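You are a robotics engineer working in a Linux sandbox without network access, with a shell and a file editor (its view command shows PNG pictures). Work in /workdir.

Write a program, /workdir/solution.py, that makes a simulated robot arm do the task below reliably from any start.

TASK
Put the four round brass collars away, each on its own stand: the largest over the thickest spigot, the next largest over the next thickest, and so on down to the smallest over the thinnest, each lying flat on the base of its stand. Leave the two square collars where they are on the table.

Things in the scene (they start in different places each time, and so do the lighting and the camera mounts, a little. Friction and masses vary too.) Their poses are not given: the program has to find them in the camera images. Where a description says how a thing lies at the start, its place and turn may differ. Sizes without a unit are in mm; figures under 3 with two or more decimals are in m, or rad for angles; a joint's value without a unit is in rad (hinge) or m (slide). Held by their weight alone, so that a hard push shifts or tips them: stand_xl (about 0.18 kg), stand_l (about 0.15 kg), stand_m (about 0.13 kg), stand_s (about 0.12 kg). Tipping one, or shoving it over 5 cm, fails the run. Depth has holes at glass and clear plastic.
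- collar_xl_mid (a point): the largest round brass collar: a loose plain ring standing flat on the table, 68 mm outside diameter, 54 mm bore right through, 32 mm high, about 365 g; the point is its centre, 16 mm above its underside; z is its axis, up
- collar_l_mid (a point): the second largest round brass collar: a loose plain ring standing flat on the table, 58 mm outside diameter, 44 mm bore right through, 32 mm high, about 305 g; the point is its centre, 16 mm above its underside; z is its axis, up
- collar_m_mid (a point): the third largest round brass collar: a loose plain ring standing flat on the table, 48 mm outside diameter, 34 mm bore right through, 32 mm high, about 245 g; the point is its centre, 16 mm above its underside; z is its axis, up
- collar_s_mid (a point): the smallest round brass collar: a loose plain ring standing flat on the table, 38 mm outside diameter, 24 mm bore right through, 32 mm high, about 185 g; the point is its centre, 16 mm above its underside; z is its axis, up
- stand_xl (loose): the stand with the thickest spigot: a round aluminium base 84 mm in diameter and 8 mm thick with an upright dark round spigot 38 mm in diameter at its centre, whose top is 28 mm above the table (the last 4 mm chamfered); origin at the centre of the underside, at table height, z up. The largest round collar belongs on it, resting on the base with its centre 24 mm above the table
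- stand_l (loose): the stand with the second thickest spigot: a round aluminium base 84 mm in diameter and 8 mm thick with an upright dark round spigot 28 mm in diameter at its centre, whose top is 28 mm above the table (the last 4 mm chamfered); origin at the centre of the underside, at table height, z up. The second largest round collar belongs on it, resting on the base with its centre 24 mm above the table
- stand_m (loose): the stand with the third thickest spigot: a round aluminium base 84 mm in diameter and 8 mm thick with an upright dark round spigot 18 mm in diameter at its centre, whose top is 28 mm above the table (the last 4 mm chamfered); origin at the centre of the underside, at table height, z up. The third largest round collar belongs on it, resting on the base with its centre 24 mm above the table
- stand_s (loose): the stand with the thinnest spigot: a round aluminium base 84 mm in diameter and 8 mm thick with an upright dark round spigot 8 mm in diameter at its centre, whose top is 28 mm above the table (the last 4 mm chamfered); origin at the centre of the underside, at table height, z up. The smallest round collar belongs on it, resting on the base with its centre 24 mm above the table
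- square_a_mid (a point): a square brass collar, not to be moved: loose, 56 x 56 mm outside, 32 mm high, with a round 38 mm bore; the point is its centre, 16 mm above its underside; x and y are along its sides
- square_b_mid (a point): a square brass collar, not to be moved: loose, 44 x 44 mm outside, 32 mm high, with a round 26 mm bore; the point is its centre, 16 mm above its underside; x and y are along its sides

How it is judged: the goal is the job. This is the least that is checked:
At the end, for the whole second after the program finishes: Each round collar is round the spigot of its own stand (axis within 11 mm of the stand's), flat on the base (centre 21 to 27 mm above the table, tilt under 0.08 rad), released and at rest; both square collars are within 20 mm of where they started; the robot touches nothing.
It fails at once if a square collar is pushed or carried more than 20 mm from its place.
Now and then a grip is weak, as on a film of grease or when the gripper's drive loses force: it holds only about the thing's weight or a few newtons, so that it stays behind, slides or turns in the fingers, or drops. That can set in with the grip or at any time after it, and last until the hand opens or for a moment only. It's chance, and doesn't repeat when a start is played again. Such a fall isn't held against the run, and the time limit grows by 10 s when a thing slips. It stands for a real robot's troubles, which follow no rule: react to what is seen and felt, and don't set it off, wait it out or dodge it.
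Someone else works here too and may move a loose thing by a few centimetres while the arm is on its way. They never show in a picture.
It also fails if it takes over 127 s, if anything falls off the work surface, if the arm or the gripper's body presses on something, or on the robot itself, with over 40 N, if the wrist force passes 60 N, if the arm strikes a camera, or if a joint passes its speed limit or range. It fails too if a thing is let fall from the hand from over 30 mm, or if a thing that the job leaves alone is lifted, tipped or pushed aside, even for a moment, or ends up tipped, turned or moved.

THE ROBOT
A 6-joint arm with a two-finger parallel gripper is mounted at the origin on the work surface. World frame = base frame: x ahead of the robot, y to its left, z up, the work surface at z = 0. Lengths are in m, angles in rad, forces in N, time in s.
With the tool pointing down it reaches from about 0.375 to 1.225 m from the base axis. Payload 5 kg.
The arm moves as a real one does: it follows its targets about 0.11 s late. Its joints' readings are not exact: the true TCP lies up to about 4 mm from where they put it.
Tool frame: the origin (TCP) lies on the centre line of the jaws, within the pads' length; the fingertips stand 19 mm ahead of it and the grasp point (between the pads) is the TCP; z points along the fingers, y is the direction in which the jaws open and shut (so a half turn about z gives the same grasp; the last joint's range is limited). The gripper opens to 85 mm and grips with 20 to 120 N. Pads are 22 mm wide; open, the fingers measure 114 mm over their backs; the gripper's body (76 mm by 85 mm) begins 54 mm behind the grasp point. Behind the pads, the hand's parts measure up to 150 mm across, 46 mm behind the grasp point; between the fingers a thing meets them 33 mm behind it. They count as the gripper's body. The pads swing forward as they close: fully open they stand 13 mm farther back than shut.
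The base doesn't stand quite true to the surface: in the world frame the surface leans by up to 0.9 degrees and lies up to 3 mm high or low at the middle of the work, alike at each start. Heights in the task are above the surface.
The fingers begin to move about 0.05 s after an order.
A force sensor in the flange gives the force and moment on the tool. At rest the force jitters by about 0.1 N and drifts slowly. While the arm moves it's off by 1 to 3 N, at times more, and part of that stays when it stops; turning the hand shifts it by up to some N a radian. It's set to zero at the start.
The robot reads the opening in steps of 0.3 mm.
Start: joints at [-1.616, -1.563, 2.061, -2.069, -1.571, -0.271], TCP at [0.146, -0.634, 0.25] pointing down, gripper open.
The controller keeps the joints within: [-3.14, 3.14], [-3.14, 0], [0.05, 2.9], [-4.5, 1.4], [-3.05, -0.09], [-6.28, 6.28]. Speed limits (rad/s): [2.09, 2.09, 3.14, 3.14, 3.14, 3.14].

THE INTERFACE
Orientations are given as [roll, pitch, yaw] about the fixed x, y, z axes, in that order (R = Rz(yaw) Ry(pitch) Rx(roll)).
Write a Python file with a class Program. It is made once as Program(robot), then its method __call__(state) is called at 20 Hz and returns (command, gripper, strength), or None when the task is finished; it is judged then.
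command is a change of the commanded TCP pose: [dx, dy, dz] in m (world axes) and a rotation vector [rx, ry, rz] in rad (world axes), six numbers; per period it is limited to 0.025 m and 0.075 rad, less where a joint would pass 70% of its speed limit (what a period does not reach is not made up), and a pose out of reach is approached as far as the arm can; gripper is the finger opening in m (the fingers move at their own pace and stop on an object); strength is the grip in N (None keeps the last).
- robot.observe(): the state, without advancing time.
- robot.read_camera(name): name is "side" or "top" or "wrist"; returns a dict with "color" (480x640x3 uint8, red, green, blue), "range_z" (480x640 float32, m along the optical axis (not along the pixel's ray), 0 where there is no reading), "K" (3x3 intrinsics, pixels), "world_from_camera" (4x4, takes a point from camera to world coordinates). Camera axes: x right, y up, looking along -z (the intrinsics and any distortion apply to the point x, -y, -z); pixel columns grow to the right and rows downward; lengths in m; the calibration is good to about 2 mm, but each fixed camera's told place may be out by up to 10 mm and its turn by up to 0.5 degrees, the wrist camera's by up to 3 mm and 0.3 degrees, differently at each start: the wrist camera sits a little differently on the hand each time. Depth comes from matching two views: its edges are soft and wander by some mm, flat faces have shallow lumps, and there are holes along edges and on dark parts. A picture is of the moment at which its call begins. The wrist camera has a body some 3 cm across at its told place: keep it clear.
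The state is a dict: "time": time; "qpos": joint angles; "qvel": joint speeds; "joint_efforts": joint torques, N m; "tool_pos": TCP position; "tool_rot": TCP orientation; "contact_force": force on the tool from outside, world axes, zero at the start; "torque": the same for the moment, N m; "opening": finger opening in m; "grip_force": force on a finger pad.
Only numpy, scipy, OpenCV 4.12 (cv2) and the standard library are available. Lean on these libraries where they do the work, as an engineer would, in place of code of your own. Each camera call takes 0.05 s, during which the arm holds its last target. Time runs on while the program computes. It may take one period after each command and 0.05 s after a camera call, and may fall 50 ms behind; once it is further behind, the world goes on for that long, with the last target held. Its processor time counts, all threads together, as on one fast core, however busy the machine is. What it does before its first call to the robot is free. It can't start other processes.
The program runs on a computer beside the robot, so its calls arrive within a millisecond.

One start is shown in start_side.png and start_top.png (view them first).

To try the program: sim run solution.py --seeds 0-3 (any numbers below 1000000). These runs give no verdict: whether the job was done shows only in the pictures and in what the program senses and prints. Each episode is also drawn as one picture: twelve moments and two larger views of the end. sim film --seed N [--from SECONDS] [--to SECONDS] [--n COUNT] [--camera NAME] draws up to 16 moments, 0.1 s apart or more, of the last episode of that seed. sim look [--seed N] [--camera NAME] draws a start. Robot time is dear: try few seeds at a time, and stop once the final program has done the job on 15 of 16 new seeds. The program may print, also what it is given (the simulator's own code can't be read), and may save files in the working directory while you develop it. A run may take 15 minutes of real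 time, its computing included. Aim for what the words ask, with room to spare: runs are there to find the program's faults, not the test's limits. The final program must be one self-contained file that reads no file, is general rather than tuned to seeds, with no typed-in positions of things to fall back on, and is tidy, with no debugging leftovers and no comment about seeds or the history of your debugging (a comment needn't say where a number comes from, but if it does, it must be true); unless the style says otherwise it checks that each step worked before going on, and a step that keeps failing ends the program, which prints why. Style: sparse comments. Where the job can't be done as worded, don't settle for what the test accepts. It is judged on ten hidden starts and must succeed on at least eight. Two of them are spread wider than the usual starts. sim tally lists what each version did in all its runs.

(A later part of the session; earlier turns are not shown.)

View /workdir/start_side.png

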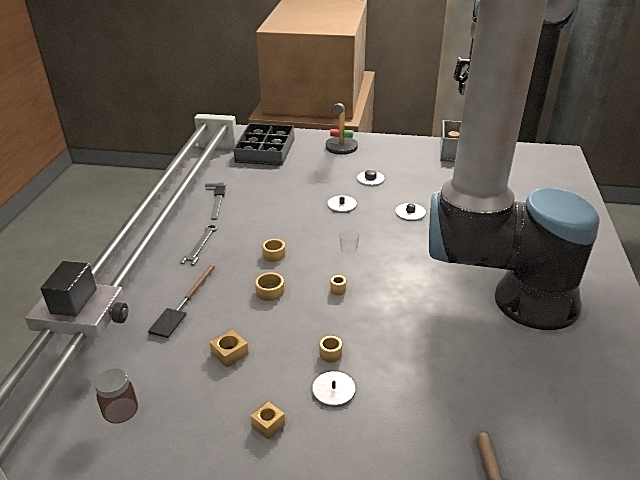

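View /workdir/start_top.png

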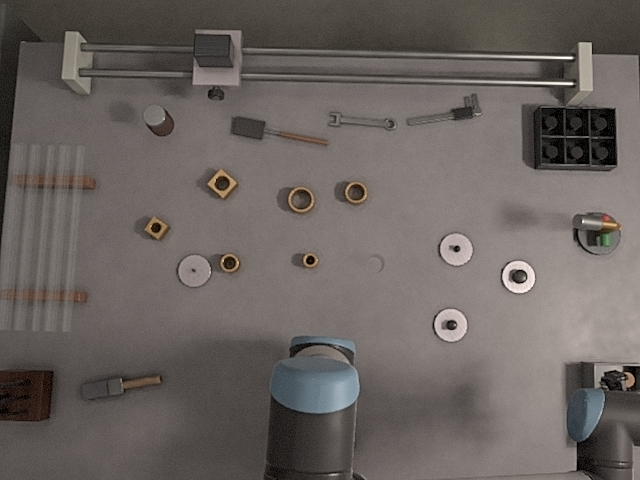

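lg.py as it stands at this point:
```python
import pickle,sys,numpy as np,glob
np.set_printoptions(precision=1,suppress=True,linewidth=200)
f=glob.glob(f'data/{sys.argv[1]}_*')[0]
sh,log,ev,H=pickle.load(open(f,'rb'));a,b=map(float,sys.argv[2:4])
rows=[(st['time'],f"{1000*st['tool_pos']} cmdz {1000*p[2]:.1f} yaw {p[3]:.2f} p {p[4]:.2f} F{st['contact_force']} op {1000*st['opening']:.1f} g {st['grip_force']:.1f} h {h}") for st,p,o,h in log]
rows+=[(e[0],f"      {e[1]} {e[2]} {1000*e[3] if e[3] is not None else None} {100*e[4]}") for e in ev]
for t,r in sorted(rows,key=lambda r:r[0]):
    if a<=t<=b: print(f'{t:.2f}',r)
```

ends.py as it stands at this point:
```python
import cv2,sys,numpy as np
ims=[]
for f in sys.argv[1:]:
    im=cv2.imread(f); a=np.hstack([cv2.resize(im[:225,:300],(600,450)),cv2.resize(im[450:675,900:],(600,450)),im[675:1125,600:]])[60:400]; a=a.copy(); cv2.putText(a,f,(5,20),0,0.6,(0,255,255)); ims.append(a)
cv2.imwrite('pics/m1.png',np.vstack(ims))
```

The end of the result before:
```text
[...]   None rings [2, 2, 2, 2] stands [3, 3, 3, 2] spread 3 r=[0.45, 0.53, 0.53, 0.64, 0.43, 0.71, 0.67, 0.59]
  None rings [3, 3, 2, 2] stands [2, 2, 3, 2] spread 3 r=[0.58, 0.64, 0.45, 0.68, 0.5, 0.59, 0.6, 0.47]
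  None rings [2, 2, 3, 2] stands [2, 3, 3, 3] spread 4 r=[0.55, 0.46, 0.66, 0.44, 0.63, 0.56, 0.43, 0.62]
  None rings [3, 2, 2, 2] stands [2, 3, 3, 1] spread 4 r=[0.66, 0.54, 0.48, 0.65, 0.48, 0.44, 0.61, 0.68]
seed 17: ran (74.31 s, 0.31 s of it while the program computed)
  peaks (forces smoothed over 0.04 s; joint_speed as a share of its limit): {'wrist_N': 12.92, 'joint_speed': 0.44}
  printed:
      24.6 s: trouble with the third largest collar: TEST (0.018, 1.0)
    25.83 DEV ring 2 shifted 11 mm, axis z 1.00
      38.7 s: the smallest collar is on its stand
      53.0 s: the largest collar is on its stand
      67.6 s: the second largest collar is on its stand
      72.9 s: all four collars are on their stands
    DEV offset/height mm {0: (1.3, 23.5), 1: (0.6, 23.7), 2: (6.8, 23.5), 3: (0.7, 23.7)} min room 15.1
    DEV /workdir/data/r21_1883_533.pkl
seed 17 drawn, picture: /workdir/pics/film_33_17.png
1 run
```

```bash
cd /workdir; (cat solution.py devtail.py; echo "PLAN=[(0.0215,1.0)]"; cat sab.py) > devsab.py; sim run devsab.py --seeds 17; python3 lg.py r22 24 50 | grep -E "ring 2|plan 2" | head -20
```

```text
seed 17: ran (87.43 s, 0.42 s of it while the program computed)
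  peaks (forces smoothed over 0.04 s; joint_speed as a share of its limit): {'wrist_N': 12.89, 'joint_speed': 0.41}
  printed:
      24.7 s: trouble with the third largest collar: TEST (0.0215, 1.0)
      40.1 s: the third largest collar is on its stand
      53.0 s: the smallest collar is on its stand
      66.0 s: the largest collar is on its stand
      80.6 s: the second largest collar is on its stand
      85.9 s: all four collars are on their stands
    DEV offset/height mm {0: (1.4, 23.6), 1: (1.1, 23.7), 2: (1.1, 23.6), 3: (0.8, 23.6)} min room 13.7
    DEV /workdir/data/r22_5911_533.pkl
seed 17 drawn, picture: /workdir/pics/film_34_17.png
1 run
25.92       ring 2 [ 370.2 -226.7   34.5] [-21.4  43.7  87.4]
25.92       plan 2 [  369.   -224.3    45.  -1117.   -253.9] 1.7339719153190305
28.87       ring 2 [ 370.  -228.8   34.2] [-20.2  44.3  87.3]
28.87       plan 2 [  368.8  -226.4    44.7 -1117.   -254.4] 1.7481430604929464
29.82       ring 2 [ 370.5 -229.5   34. ] [-20.9  43.8  87.5]
31.62       ring 2 [ 370.6 -229.7   33.9] [-20.4  43.2  87.9]
33.22       plan 2 [  379.6  -251.9    36.  -1117.    255.9] 3.3360529485084167
40.12       ring 2 [ 379.3 -250.1   25.4] [ -0.6  -1.2 100. ]
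```

```bash
cd /workdir; md5sum solution.py; sim run solution.py --seeds 200-203; sim run solution.py --seeds 204-207
```

```text
4d39134a224b06fef51a50a98b15668d  solution.py
seed 200: ran (84.58 s, 0.28 s of it while the program computed)
  peaks (forces smoothed over 0.04 s; joint_speed as a share of its limit): {'wrist_N': 13.19, 'joint_speed': 0.36}
  printed:
      17.6 s: trouble with the third largest collar: the grip has gone weak
      33.9 s: the third largest collar is on its stand
      49.6 s: the smallest collar is on its stand
      64.7 s: the largest collar is on its stand
      78.5 s: the second largest collar is on its stand
      83.2 s: all four collars are on their stands
seed 201: ran (71.36 s, 0.36 s of it while the program computed)
  peaks (forces smoothed over 0.04 s; joint_speed as a share of its limit): {'wrist_N': 10.75, 'joint_speed': 0.39}
  printed:
      27.3 s: the smallest collar is on its stand
      40.4 s: the third largest collar is on its stand
      52.7 s: the largest collar is on its stand
      66.4 s: the second largest collar is on its stand
      70.0 s: all four collars are on their stands
seed 202: ran (73.73 s, 0.42 s of it while the program computed)
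  peaks (forces smoothed over 0.04 s; joint_speed as a share of its limit): {'wrist_N': 18.73, 'joint_speed': 0.36}
  printed:
      25.5 s: the largest collar is on its stand
      38.1 s: the smallest collar is on its stand
      52.8 s: the third largest collar is on its stand
      70.1 s: the second largest collar is on its stand
      72.3 s: all four collars are on their stands
seed 203: ran (83.23 s, 0.23 s of it while the program computed)
  peaks (forces smoothed over 0.04 s; joint_speed as a share of its limit): {'wrist_N': 13.11, 'joint_speed': 0.41}; upsets: ['collar_xl was moved 23 mm at 29.7 s']
  printed:
      27.3 s: the third largest collar is on its stand
      33.3 s: trouble with the second largest collar: the grip has gone weak
      47.9 s: the second largest collar is on its stand
      63.6 s: the smallest collar is on its stand
      79.7 s: the largest collar is on its stand
      81.9 s: all four collars are on their stands
seed 200 drawn, picture: /workdir/pics/film_38_200.png
seed 201 drawn, picture: /workdir/pics/film_38_201.png
seed 202 drawn, picture: /workdir/pics/film_38_202.png
seed 203 drawn, picture: /workdir/pics/film_38_203.png
4 run
seed 204: ran (72.15 s, 0.1 s of it while the program computed)
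  peaks (forces smoothed over 0.04 s; joint_speed as a share of its limit): {'wrist_N': 11.7, 'joint_speed': 0.35}
  printed:
      23.2 s: the second largest collar is on its stand
      36.0 s: the third largest collar is on its stand
      49.2 s: the largest collar is on its stand
      65.4 s: the smallest collar is on its stand
      70.8 s: all four collars are on their stands
seed 205: ran (72.71 s, 0.21 s of it while the program computed)
  peaks (forces smoothed over 0.04 s; joint_speed as a share of its limit): {'wrist_N': 15.18, 'joint_speed': 0.39}; upsets: ['collar_xl was moved 21 mm at 12.2 s']
  printed:
      25.6 s: the largest collar is on its stand
      40.1 s: the smallest collar is on its stand
      52.1 s: the third largest collar is on its stand
      66.8 s: the second largest collar is on its stand
      71.4 s: all four collars are on their stands
seed 206: ran (77.19 s, 0.24 s of it while the program computed)
  peaks (forces smoothed over 0.04 s; joint_speed as a share of its limit): {'wrist_N': 16.4, 'joint_speed': 0.34}; upsets: ['collar_xl was moved 22 mm at 12.4 s']
  printed:
      27.0 s: the smallest collar is on its stand
      42.6 s: the second largest collar is on its stand
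      56.2 s: the largest collar is on its stand
      70.5 s: the third largest collar is on its stand
      75.8 s: all four collars are on their stands
seed 207: ran (97.6 s, 0.2 s of it while the program computed)
  peaks (forces smoothed over 0.04 s; joint_speed as a share of its limit): {'wrist_N': 14.25, 'joint_speed': 0.62}; upsets: ['collar_xl was moved 16 mm at 11.8 s']
  printed:
      16.6 s: trouble with the third largest collar: the grip has gone weak
      31.4 s: the smallest collar's stand has moved
      35.9 s: the third largest collar is on its stand
      42.3 s: trouble with the second largest collar: it is slipping in the fingers
      56.2 s: the second largest collar is on its stand
      71.0 s: the smallest collar is on its stand
      87.7 s: the largest collar is on its stand
      96.2 s: all four collars are on their stands
seed 204 drawn, picture: /workdir/pics/film_42_204.png
seed 205 drawn, picture: /workdir/pics/film_42_205.png
seed 206 drawn, picture: /workdir/pics/film_42_206.png
seed 207 drawn, picture: /workdir/pics/film_42_207.png
4 run
```

```bash
cd /workdir; sim film --seed 207 --from 24 --to 36 --n 16 --camera wrist;  python3 ends.py pics/film_42_20{4,5,6,7}.png
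```

View /workdir/pics/part_3_207.png

View /workdir/pics/m1.png

```text
picture: /workdir/pics/part_3_207.png
```

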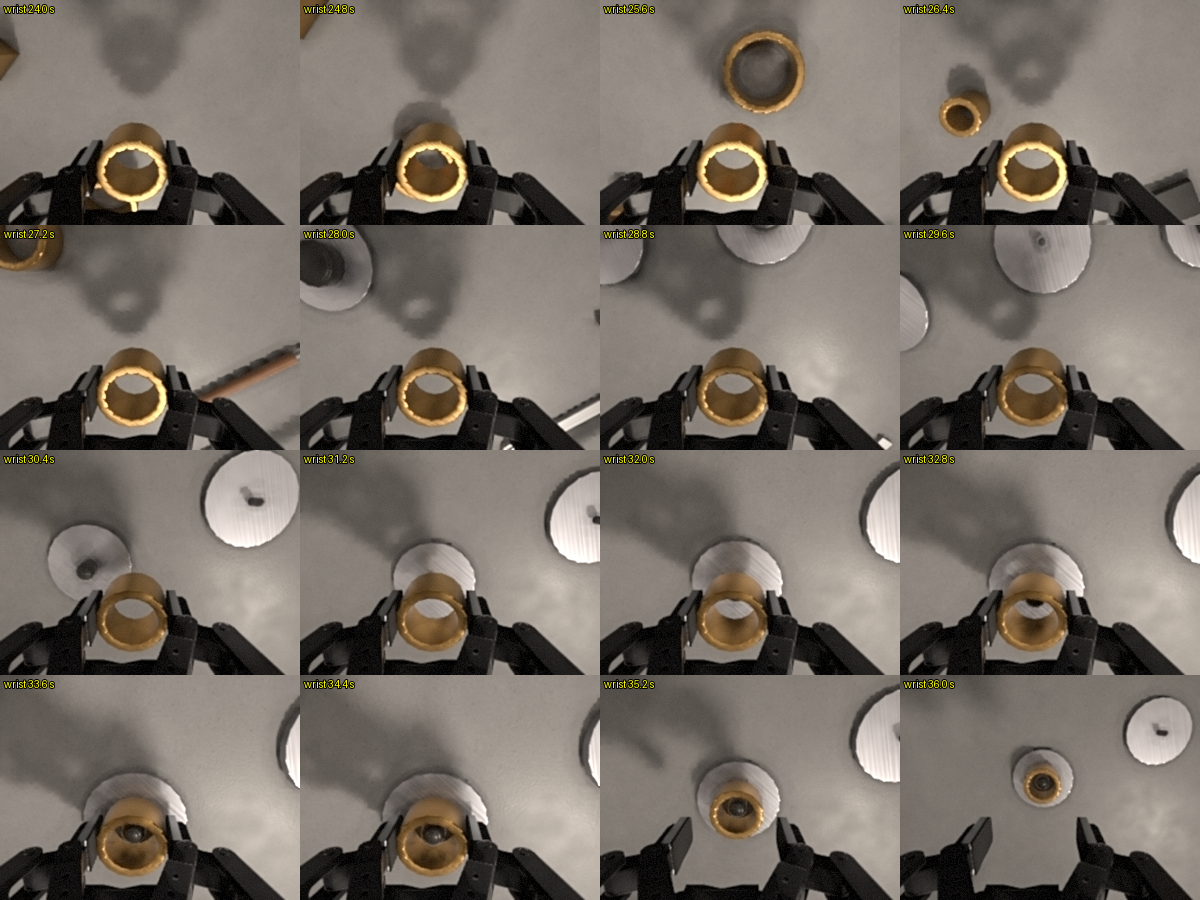

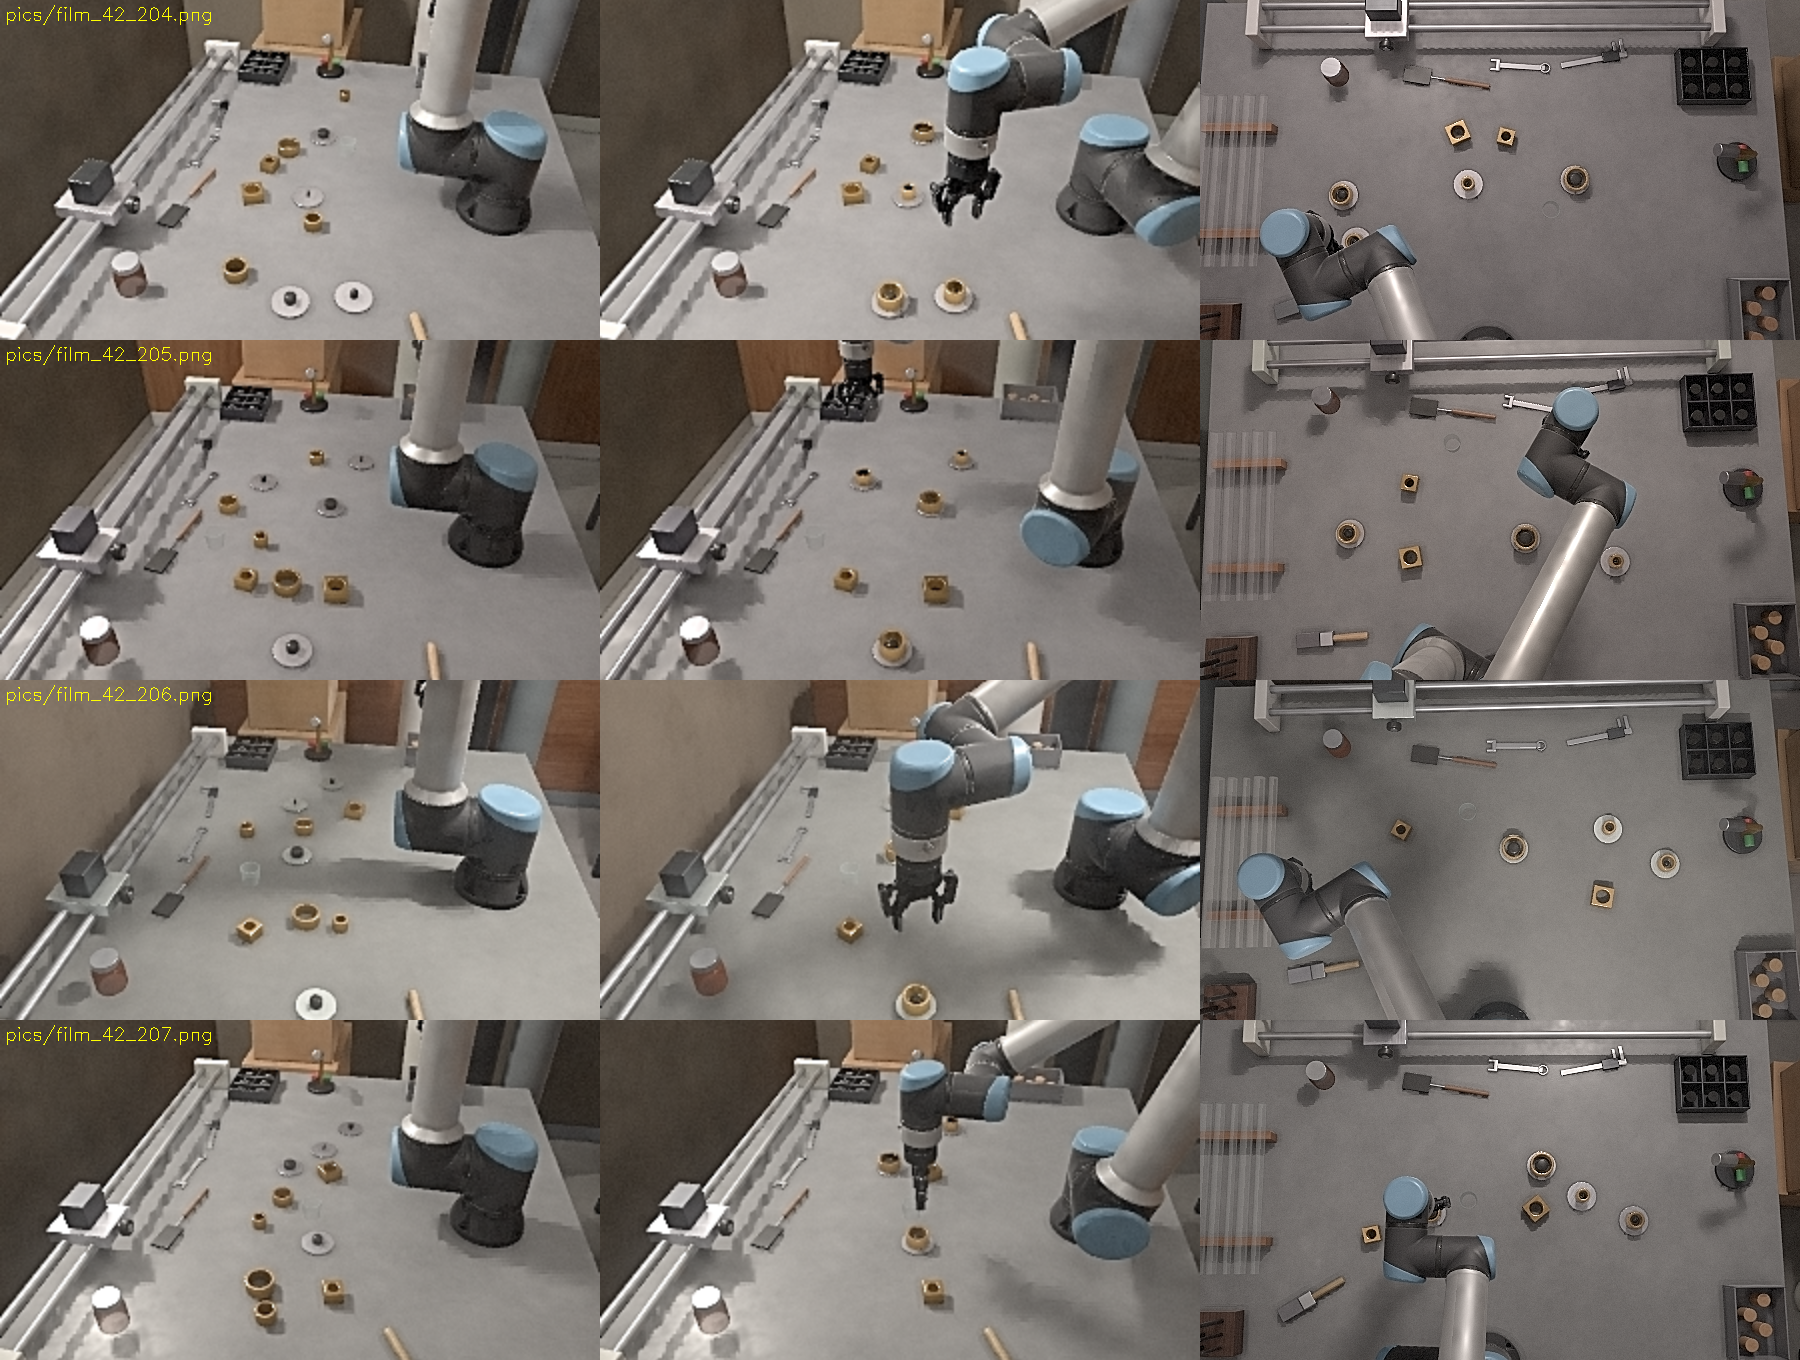

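```bash
cd /workdir; sim run solution.py --seeds 208-211; sim run solution.py --seeds 212-215
```

```text
seed 208: ran (69.8 s, 0.45 s of it while the program computed)
  peaks (forces smoothed over 0.04 s; joint_speed as a share of its limit): {'wrist_N': 8.39, 'joint_speed': 0.36}
  printed:
      25.9 s: the third largest collar is on its stand
      39.4 s: the second largest collar is on its stand
      50.7 s: the smallest collar is on its stand
      64.4 s: the largest collar is on its stand
      68.5 s: all four collars are on their stands
seed 209: ran (76.96 s, 0.31 s of it while the program computed)
  peaks (forces smoothed over 0.04 s; joint_speed as a share of its limit): {'wrist_N': 12.5, 'joint_speed': 0.5}
  printed:
      26.2 s: the smallest collar is on its stand
      40.0 s: the second largest collar is on its stand
      45.9 s: trouble with the largest collar: the grip has gone weak
      59.3 s: the largest collar is on its stand
      72.4 s: the third largest collar is on its stand
      75.6 s: all four collars are on their stands
seed 210: ran (80.83 s, 0.33 s of it while the program computed)
  peaks (forces smoothed over 0.04 s; joint_speed as a share of its limit): {'wrist_N': 12.09, 'joint_speed': 0.33}; upsets: ['collar_xl was moved 23 mm at 26.8 s']
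  printed:
      26.0 s: the smallest collar is on its stand
      38.8 s: the largest collar is on its stand
      48.5 s: trouble with the second largest collar: it is slipping in the fingers
      64.9 s: the second largest collar is on its stand
      76.7 s: the third largest collar is on its stand
      79.5 s: all four collars are on their stands
seed 211: ran (81.03 s, 0.48 s of it while the program computed)
  peaks (forces smoothed over 0.04 s; joint_speed as a share of its limit): {'wrist_N': 12.85, 'joint_speed': 0.35}; upsets: ['collar_xl was moved 22 mm at 13.0 s']
  printed:
      24.1 s: the smallest collar is on its stand
      40.6 s: the largest collar is on its stand
      60.3 s: the second largest collar is on its stand
      73.3 s: the third largest collar is on its stand
      79.7 s: all four collars are on their stands
seed 208 drawn, picture: /workdir/pics/film_46_208.png
seed 209 drawn, picture: /workdir/pics/film_46_209.png
seed 210 drawn, picture: /workdir/pics/film_46_210.png
seed 211 drawn, picture: /workdir/pics/film_46_211.png
4 run
seed 212: ran (84.22 s, 0.47 s of it while the program computed)
  peaks (forces smoothed over 0.04 s; joint_speed as a share of its limit): {'wrist_N': 12.91, 'joint_speed': 0.36}
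  printed:
      24.9 s: the smallest collar is on its stand
      39.3 s: the second largest collar is on its stand
      56.5 s: the largest collar is on its stand
      63.2 s: trouble with the third largest collar: the grip has gone weak
      76.4 s: the third largest collar is on its stand
      82.9 s: all four collars are on their stands
seed 213: ran (69.85 s, 0.35 s of it while the program computed)
  peaks (forces smoothed over 0.04 s; joint_speed as a share of its limit): {'wrist_N': 16.79, 'joint_speed': 0.46}
  printed:
      23.1 s: the third largest collar is on its stand
      37.1 s: the largest collar is on its stand
      50.8 s: the smallest collar is on its stand
      63.8 s: the second largest collar is on its stand
      68.5 s: all four collars are on their stands
seed 214: ran (84.26 s, 0.46 s of it while the program computed)
  peaks (forces smoothed over 0.04 s; joint_speed as a share of its limit): {'wrist_N': 11.93, 'joint_speed': 0.36}; upsets: ['collar_xl was moved 24 mm at 13.2 s']
  printed:
      27.0 s: the smallest collar is on its stand
      41.8 s: the largest collar is on its stand
      47.8 s: trouble with the second largest collar: it is slipping in the fingers
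      61.6 s: the second largest collar is on its stand
      79.7 s: the third largest collar is on its stand
      82.9 s: all four collars are on their stands
seed 215: ran (68.53 s, 0.57 s of it while the program computed)
  peaks (forces smoothed over 0.04 s; joint_speed as a share of its limit): {'wrist_N': 14.37, 'joint_speed': 0.35}; upsets: ['collar_xl was moved 25 mm at 12.3 s']
  printed:
      23.9 s: the largest collar is on its stand
      38.1 s: the third largest collar is on its stand
      51.5 s: the smallest collar is on its stand
      63.4 s: the second largest collar is on its stand
      67.2 s: all four collars are on their stands
seed 212 drawn, picture: /workdir/pics/film_50_212.png
seed 213 drawn, picture: /workdir/pics/film_50_213.png
seed 214 drawn, picture: /workdir/pics/film_50_214.png
seed 215 drawn, picture: /workdir/pics/film_50_215.png
4 run
```

```bash
cd /workdir; python3 ends.py pics/film_38_20{0,1,2,3}.png pics/film_46_20{8,9}.png; cp pics/m1.png pics/m2.png; python3 ends.py pics/film_46_21{0,1}.png pics/film_50_21{2,3,4,5}.png; sim film --seed 210 --from 46.5 --to 54 --n 16 --camera wrist; md5sum solution.py; grep -n -i -E "seed|debug|dbg|open\(|pickle" solution.py; wc -l solution.py; sim tally | tail -30
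```

View /workdir/pics/m2.png

View /workdir/pics/m1.png

View /workdir/pics/part_4_210.png

```text
picture: /workdir/pics/part_4_210.png
4d39134a224b06fef51a50a98b15668d  solution.py
970 solution.py
versions 1-5: 8 runs
version 6, devsab.py: 1 runs, on seeds 5; peak wrist force 20 N, highest fall 2 mm, largest shift of a thing to be left alone 0 mm
version 7, dev.py: 6 runs, on seeds 6-11; peak wrist force 20 N, highest fall 0 mm, largest shift of a thing to be left alone 0 mm
version 8, devsab.py: 2 runs, on seeds 12-13; peak wrist force 15 N, highest fall 0 mm, largest shift of a thing to be left alone 0 mm
version 9, devsab.py: 1 runs, on seeds 14; peak wrist force 61 N, highest fall 0 mm, largest shift of a thing to be left alone 0 mm
version 10, dev.py: 3 runs, on seeds 14-16; peak wrist force 19 N, highest fall 0 mm, largest shift of a thing to be left alone 0 mm
version 11, solution.py: 8 runs, on seeds 100-107; peak wrist force 19 N, highest fall 0 mm, largest shift of a thing to be left alone 0 mm
version 12, dev.py: 1 runs, on seeds 106; peak wrist force 10 N, highest fall 0 mm, largest shift of a thing to be left alone 0 mm
version 13, dev.py: 1 runs, on seeds 106; peak wrist force 11 N, highest fall 0 mm, largest shift of a thing to be left alone 0 mm
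version 14, devsab.py: 1 runs, on seeds 17; peak wrist force 13 N, highest fall 1 mm, largest shift of a thing to be left alone 0 mm
version 15, devsab.py: 1 runs, on seeds 17; peak wrist force 13 N, highest fall 2 mm, largest shift of a thing to be left alone 0 mm
version 16, devsab.py: 1 runs, on seeds 17; peak wrist force 13 N, highest fall 1 mm, largest shift of a thing to be left alone 0 mm
version 17, solution.py as it stands: 16 runs, on seeds 200-215; peak wrist force 19 N, highest fall 0 mm, largest shift of a thing to be left alone 0 mm
```

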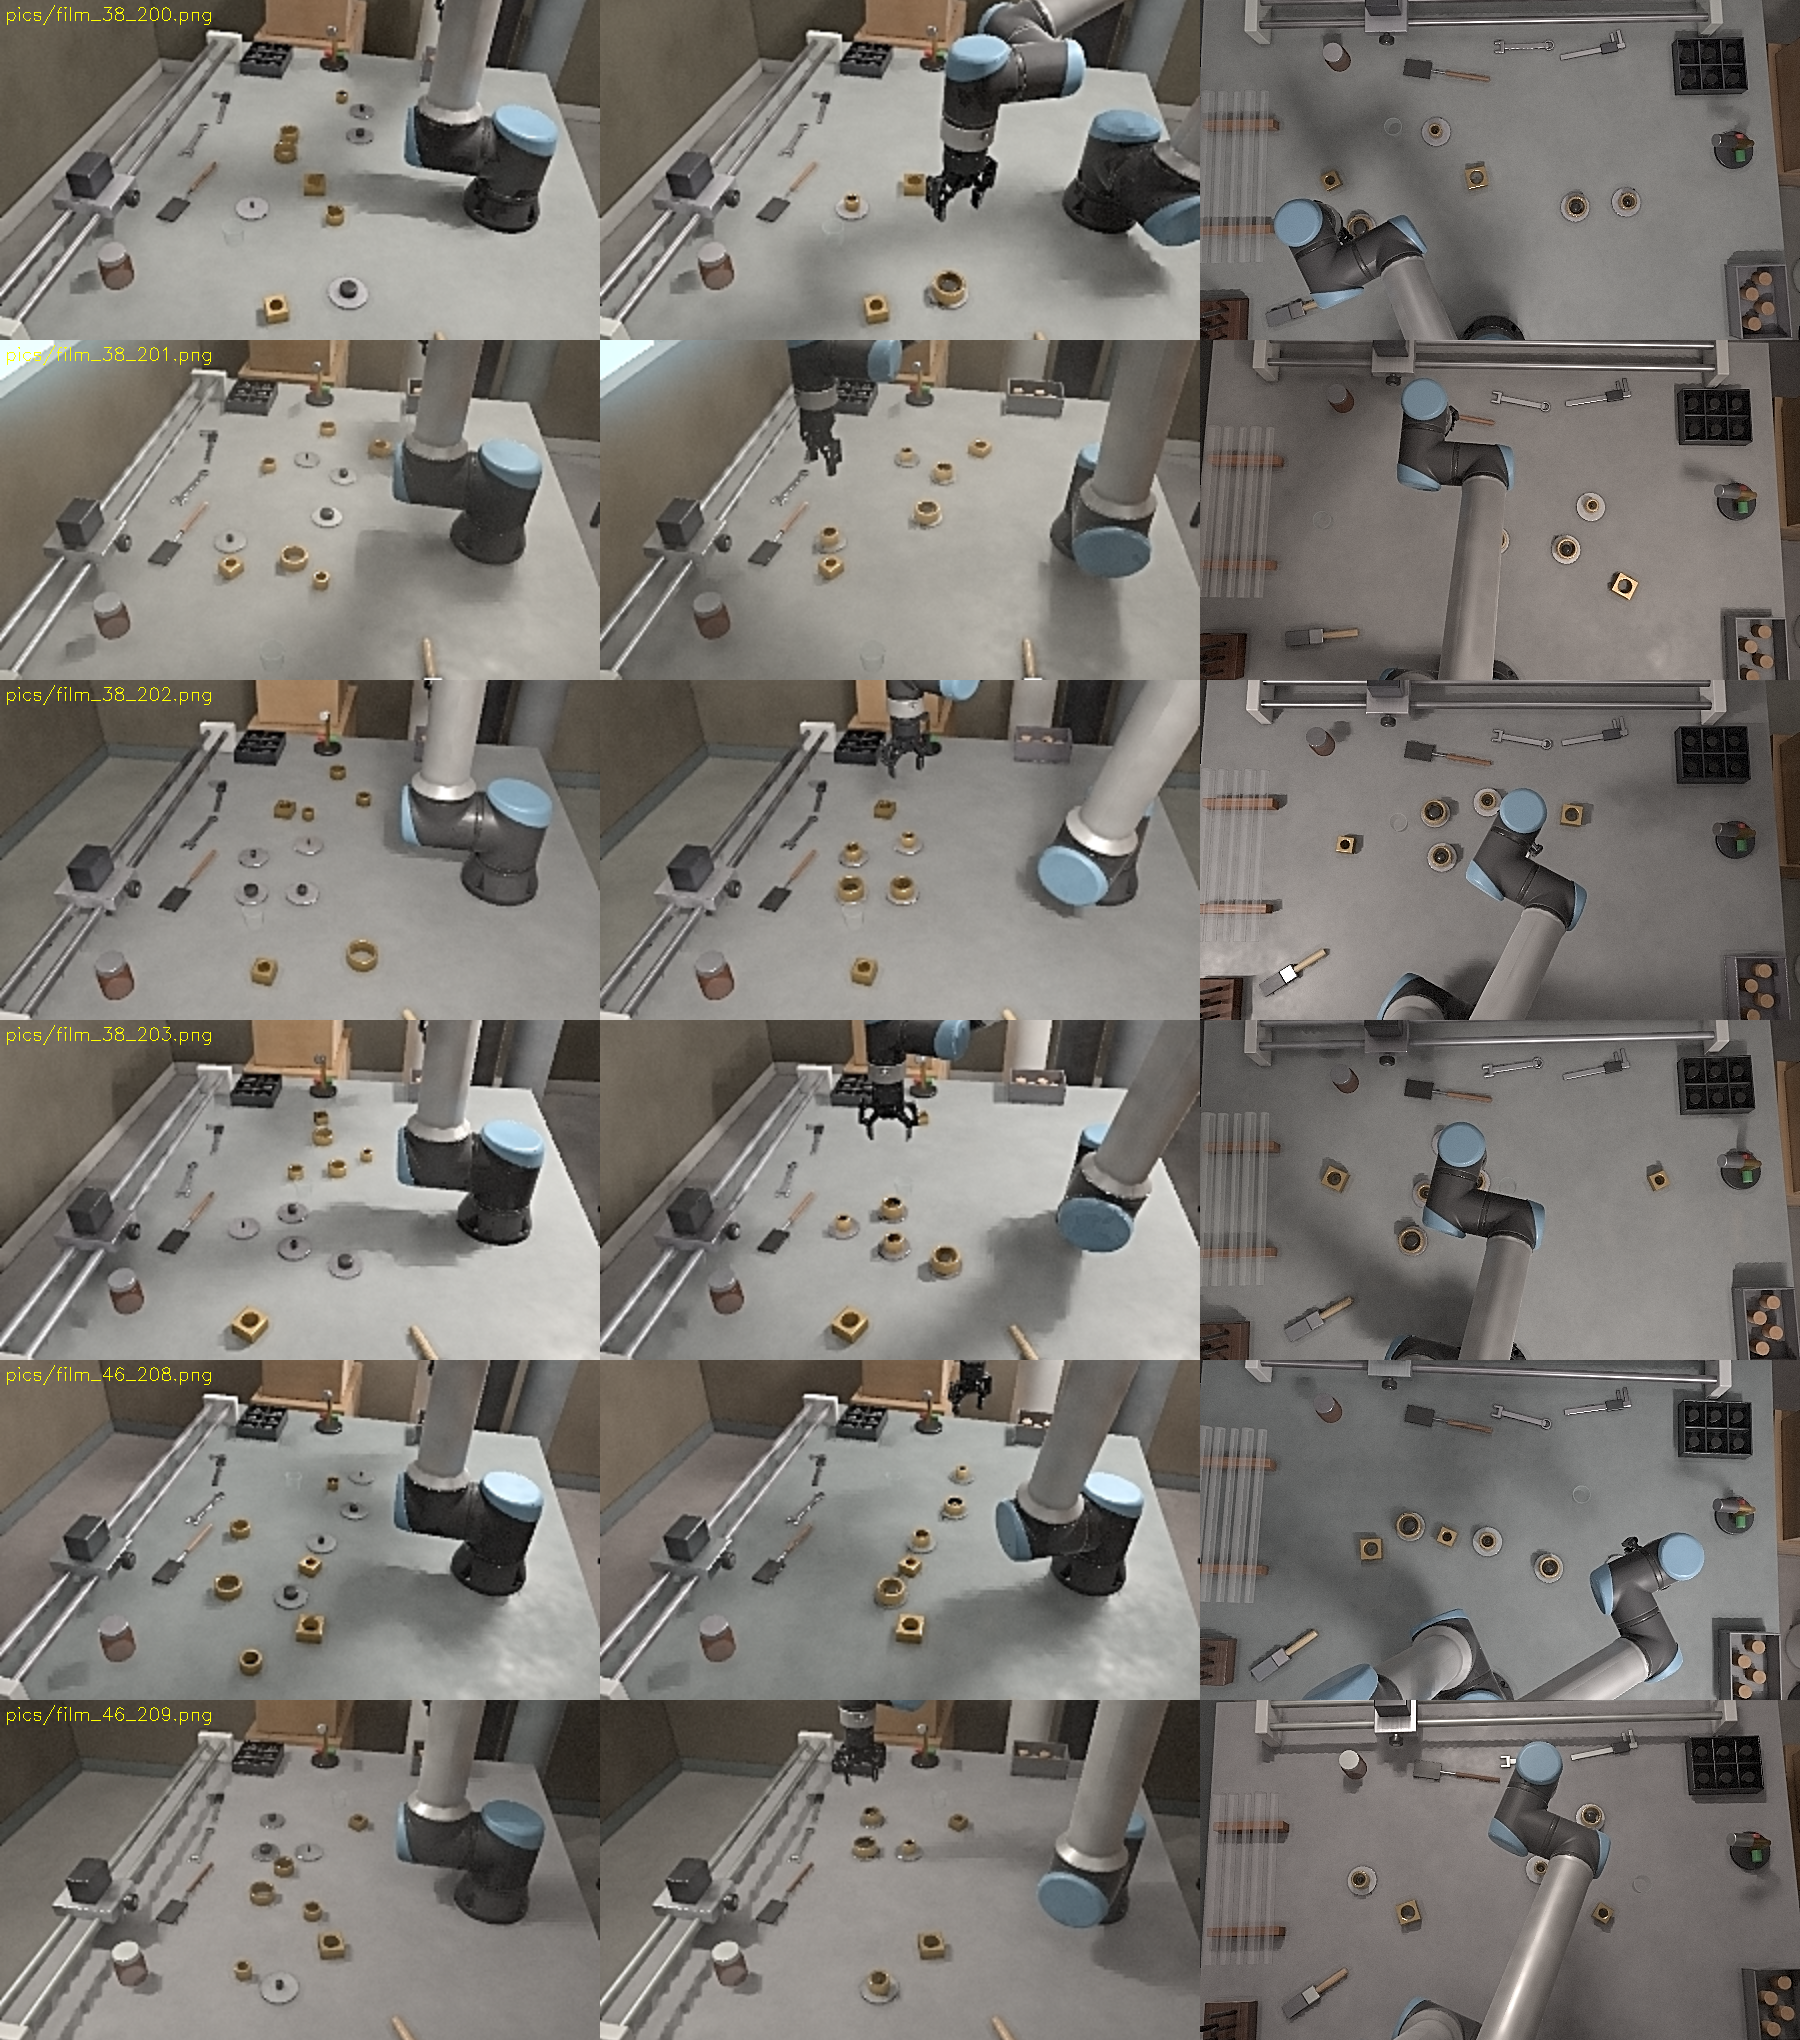

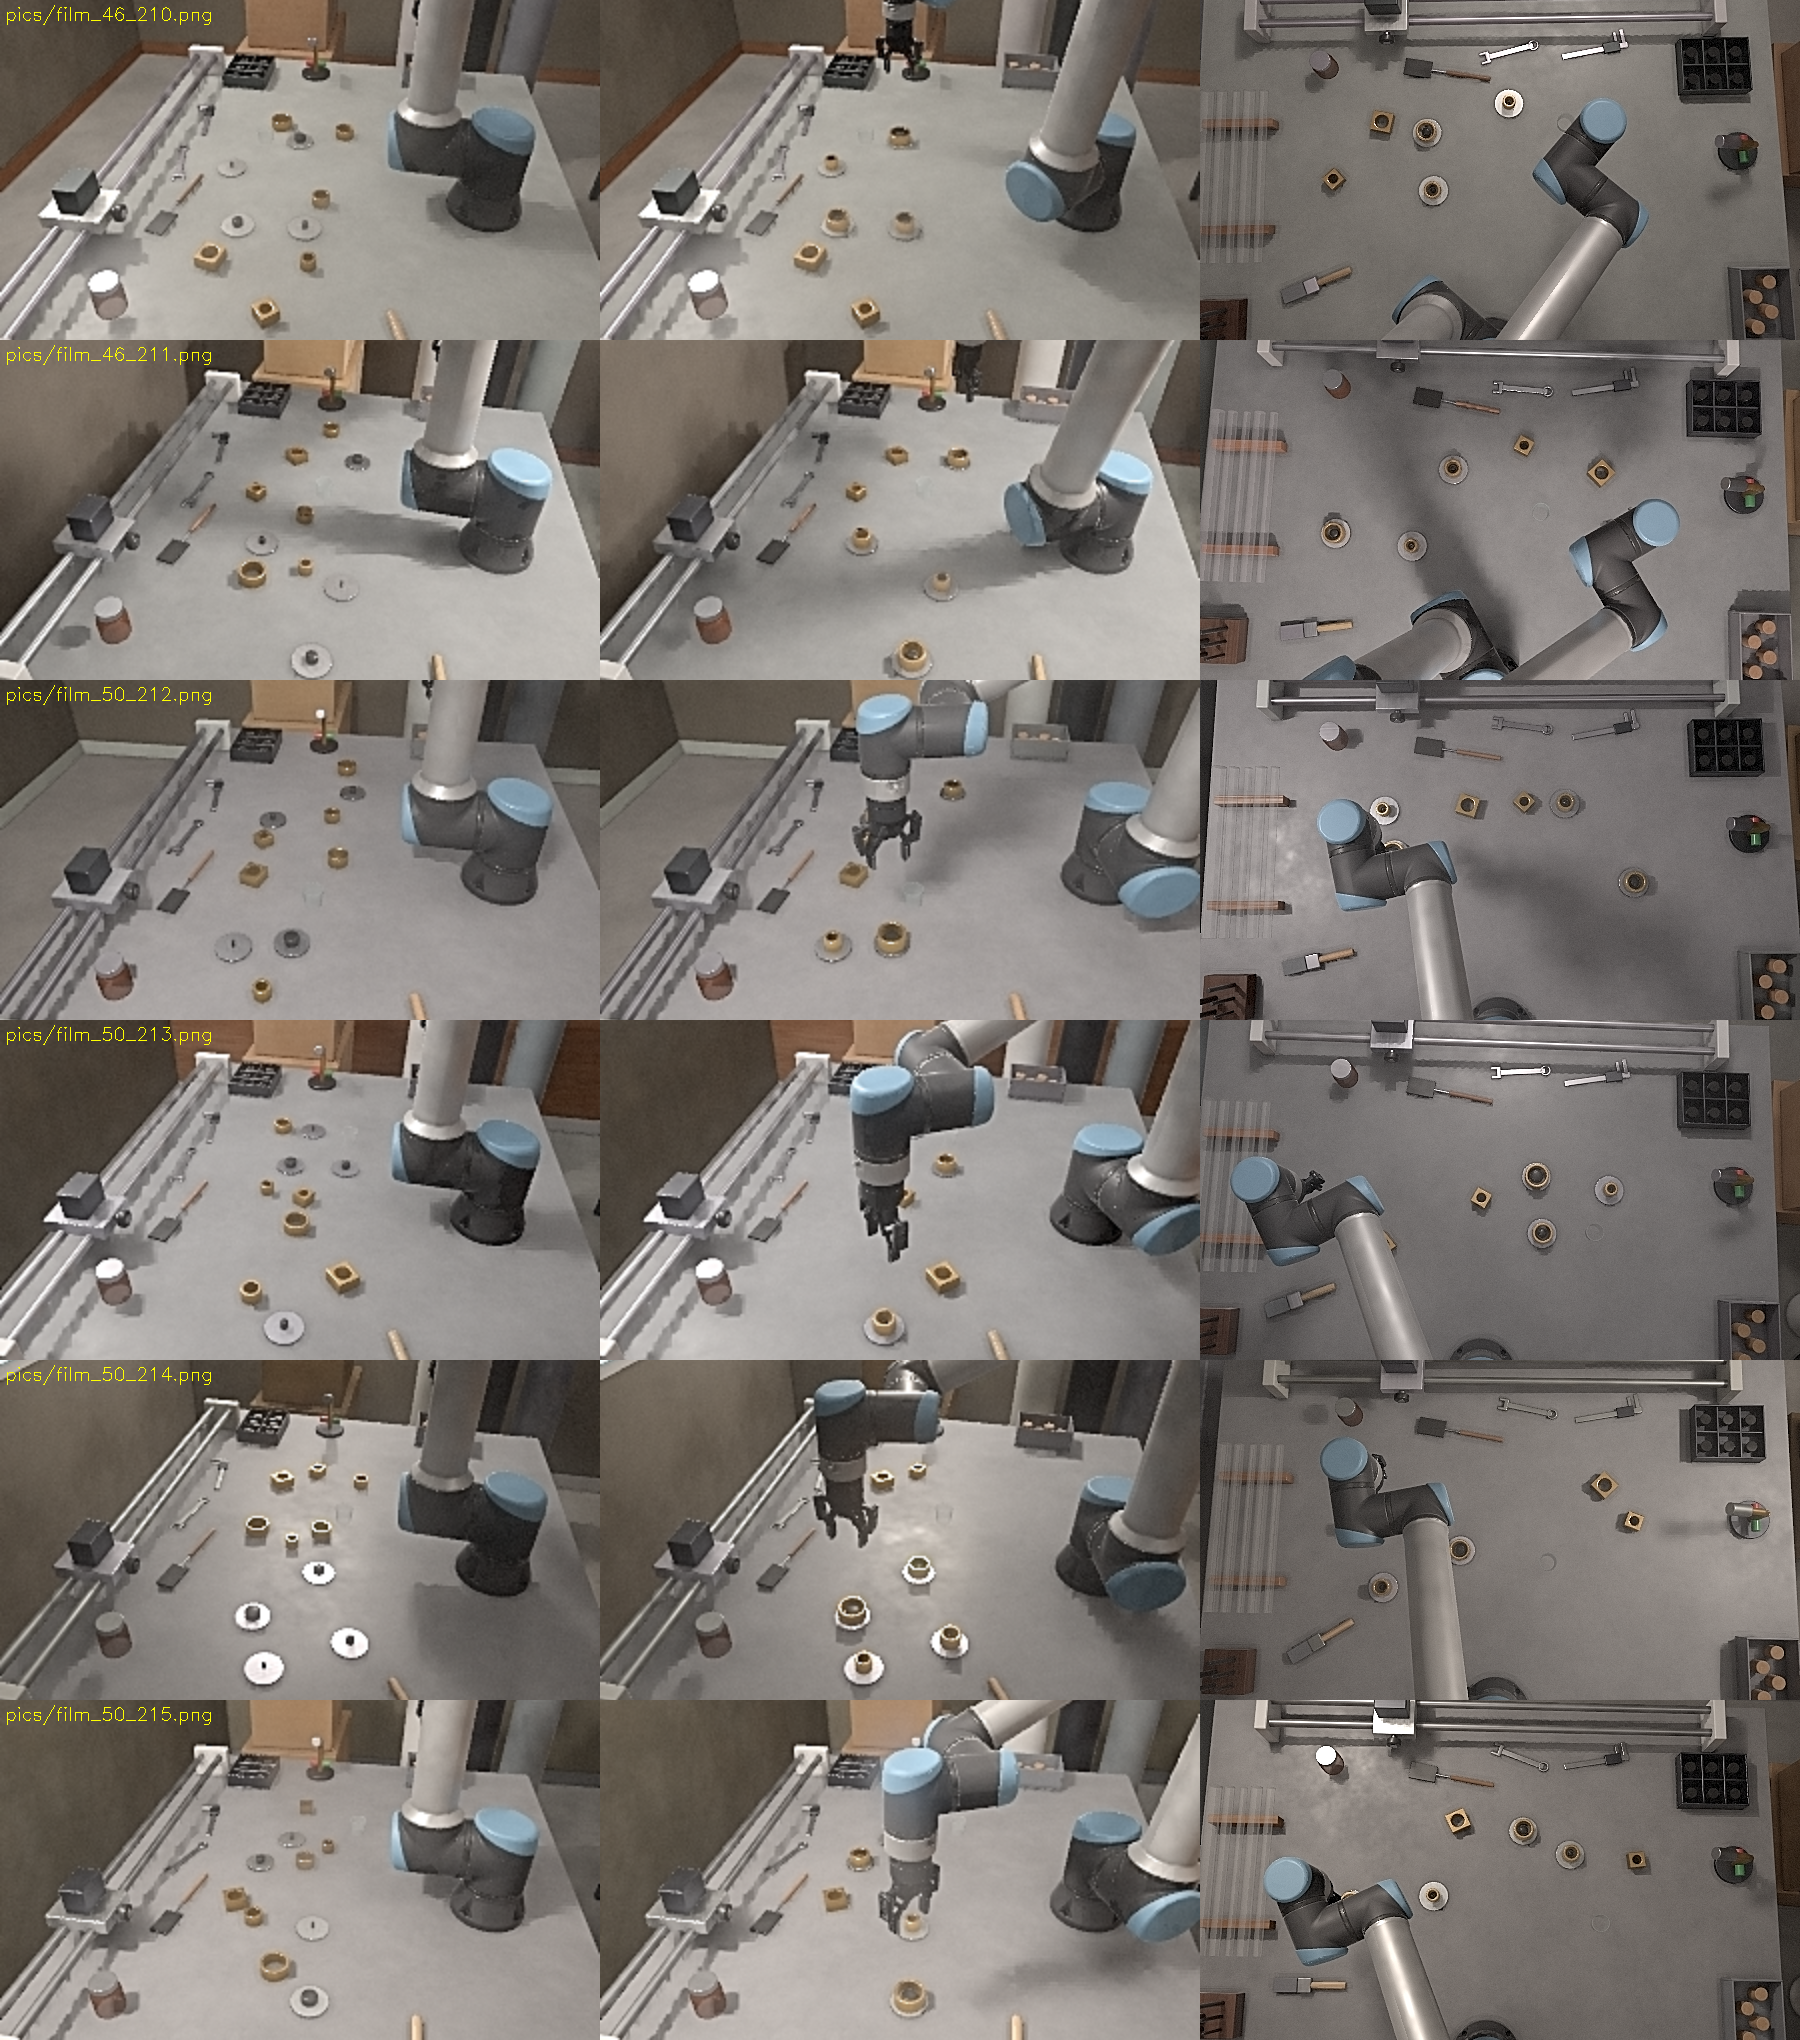

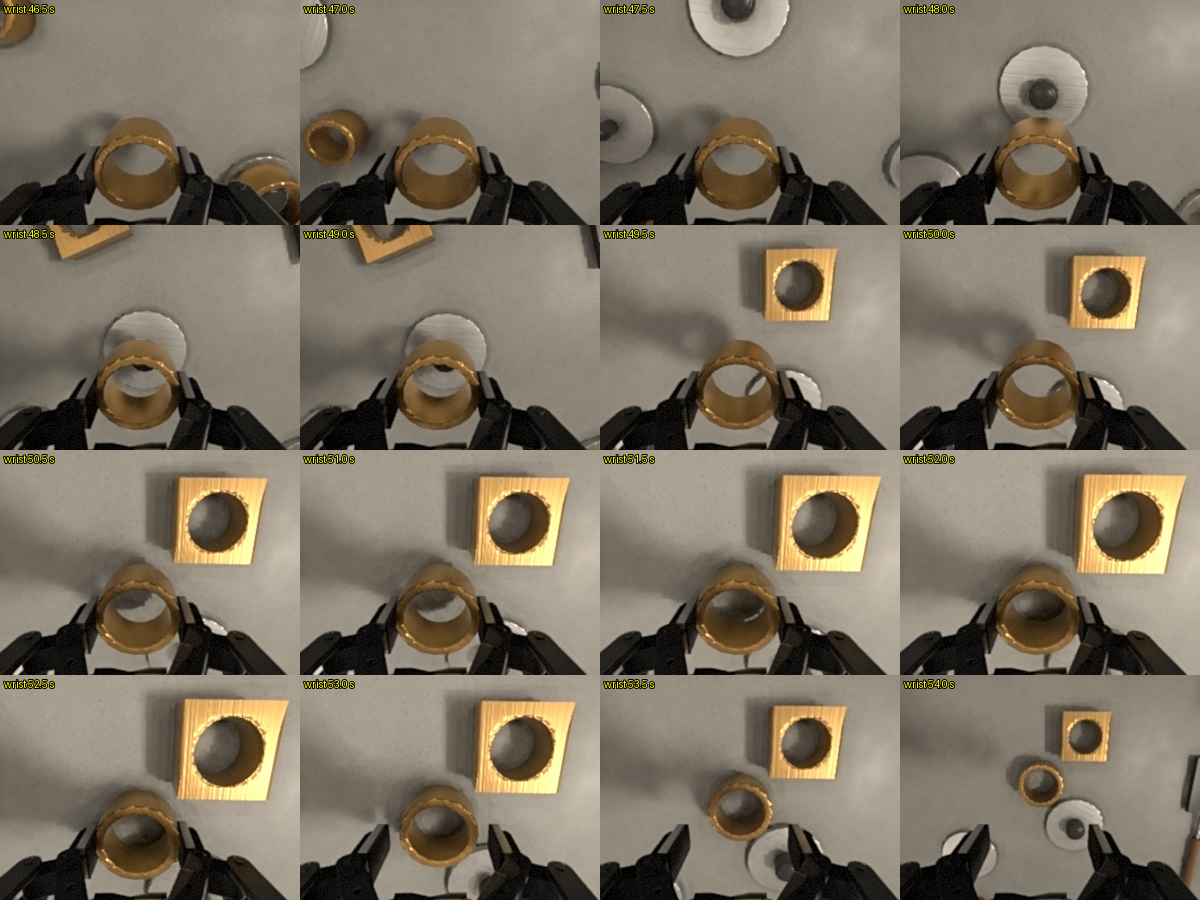

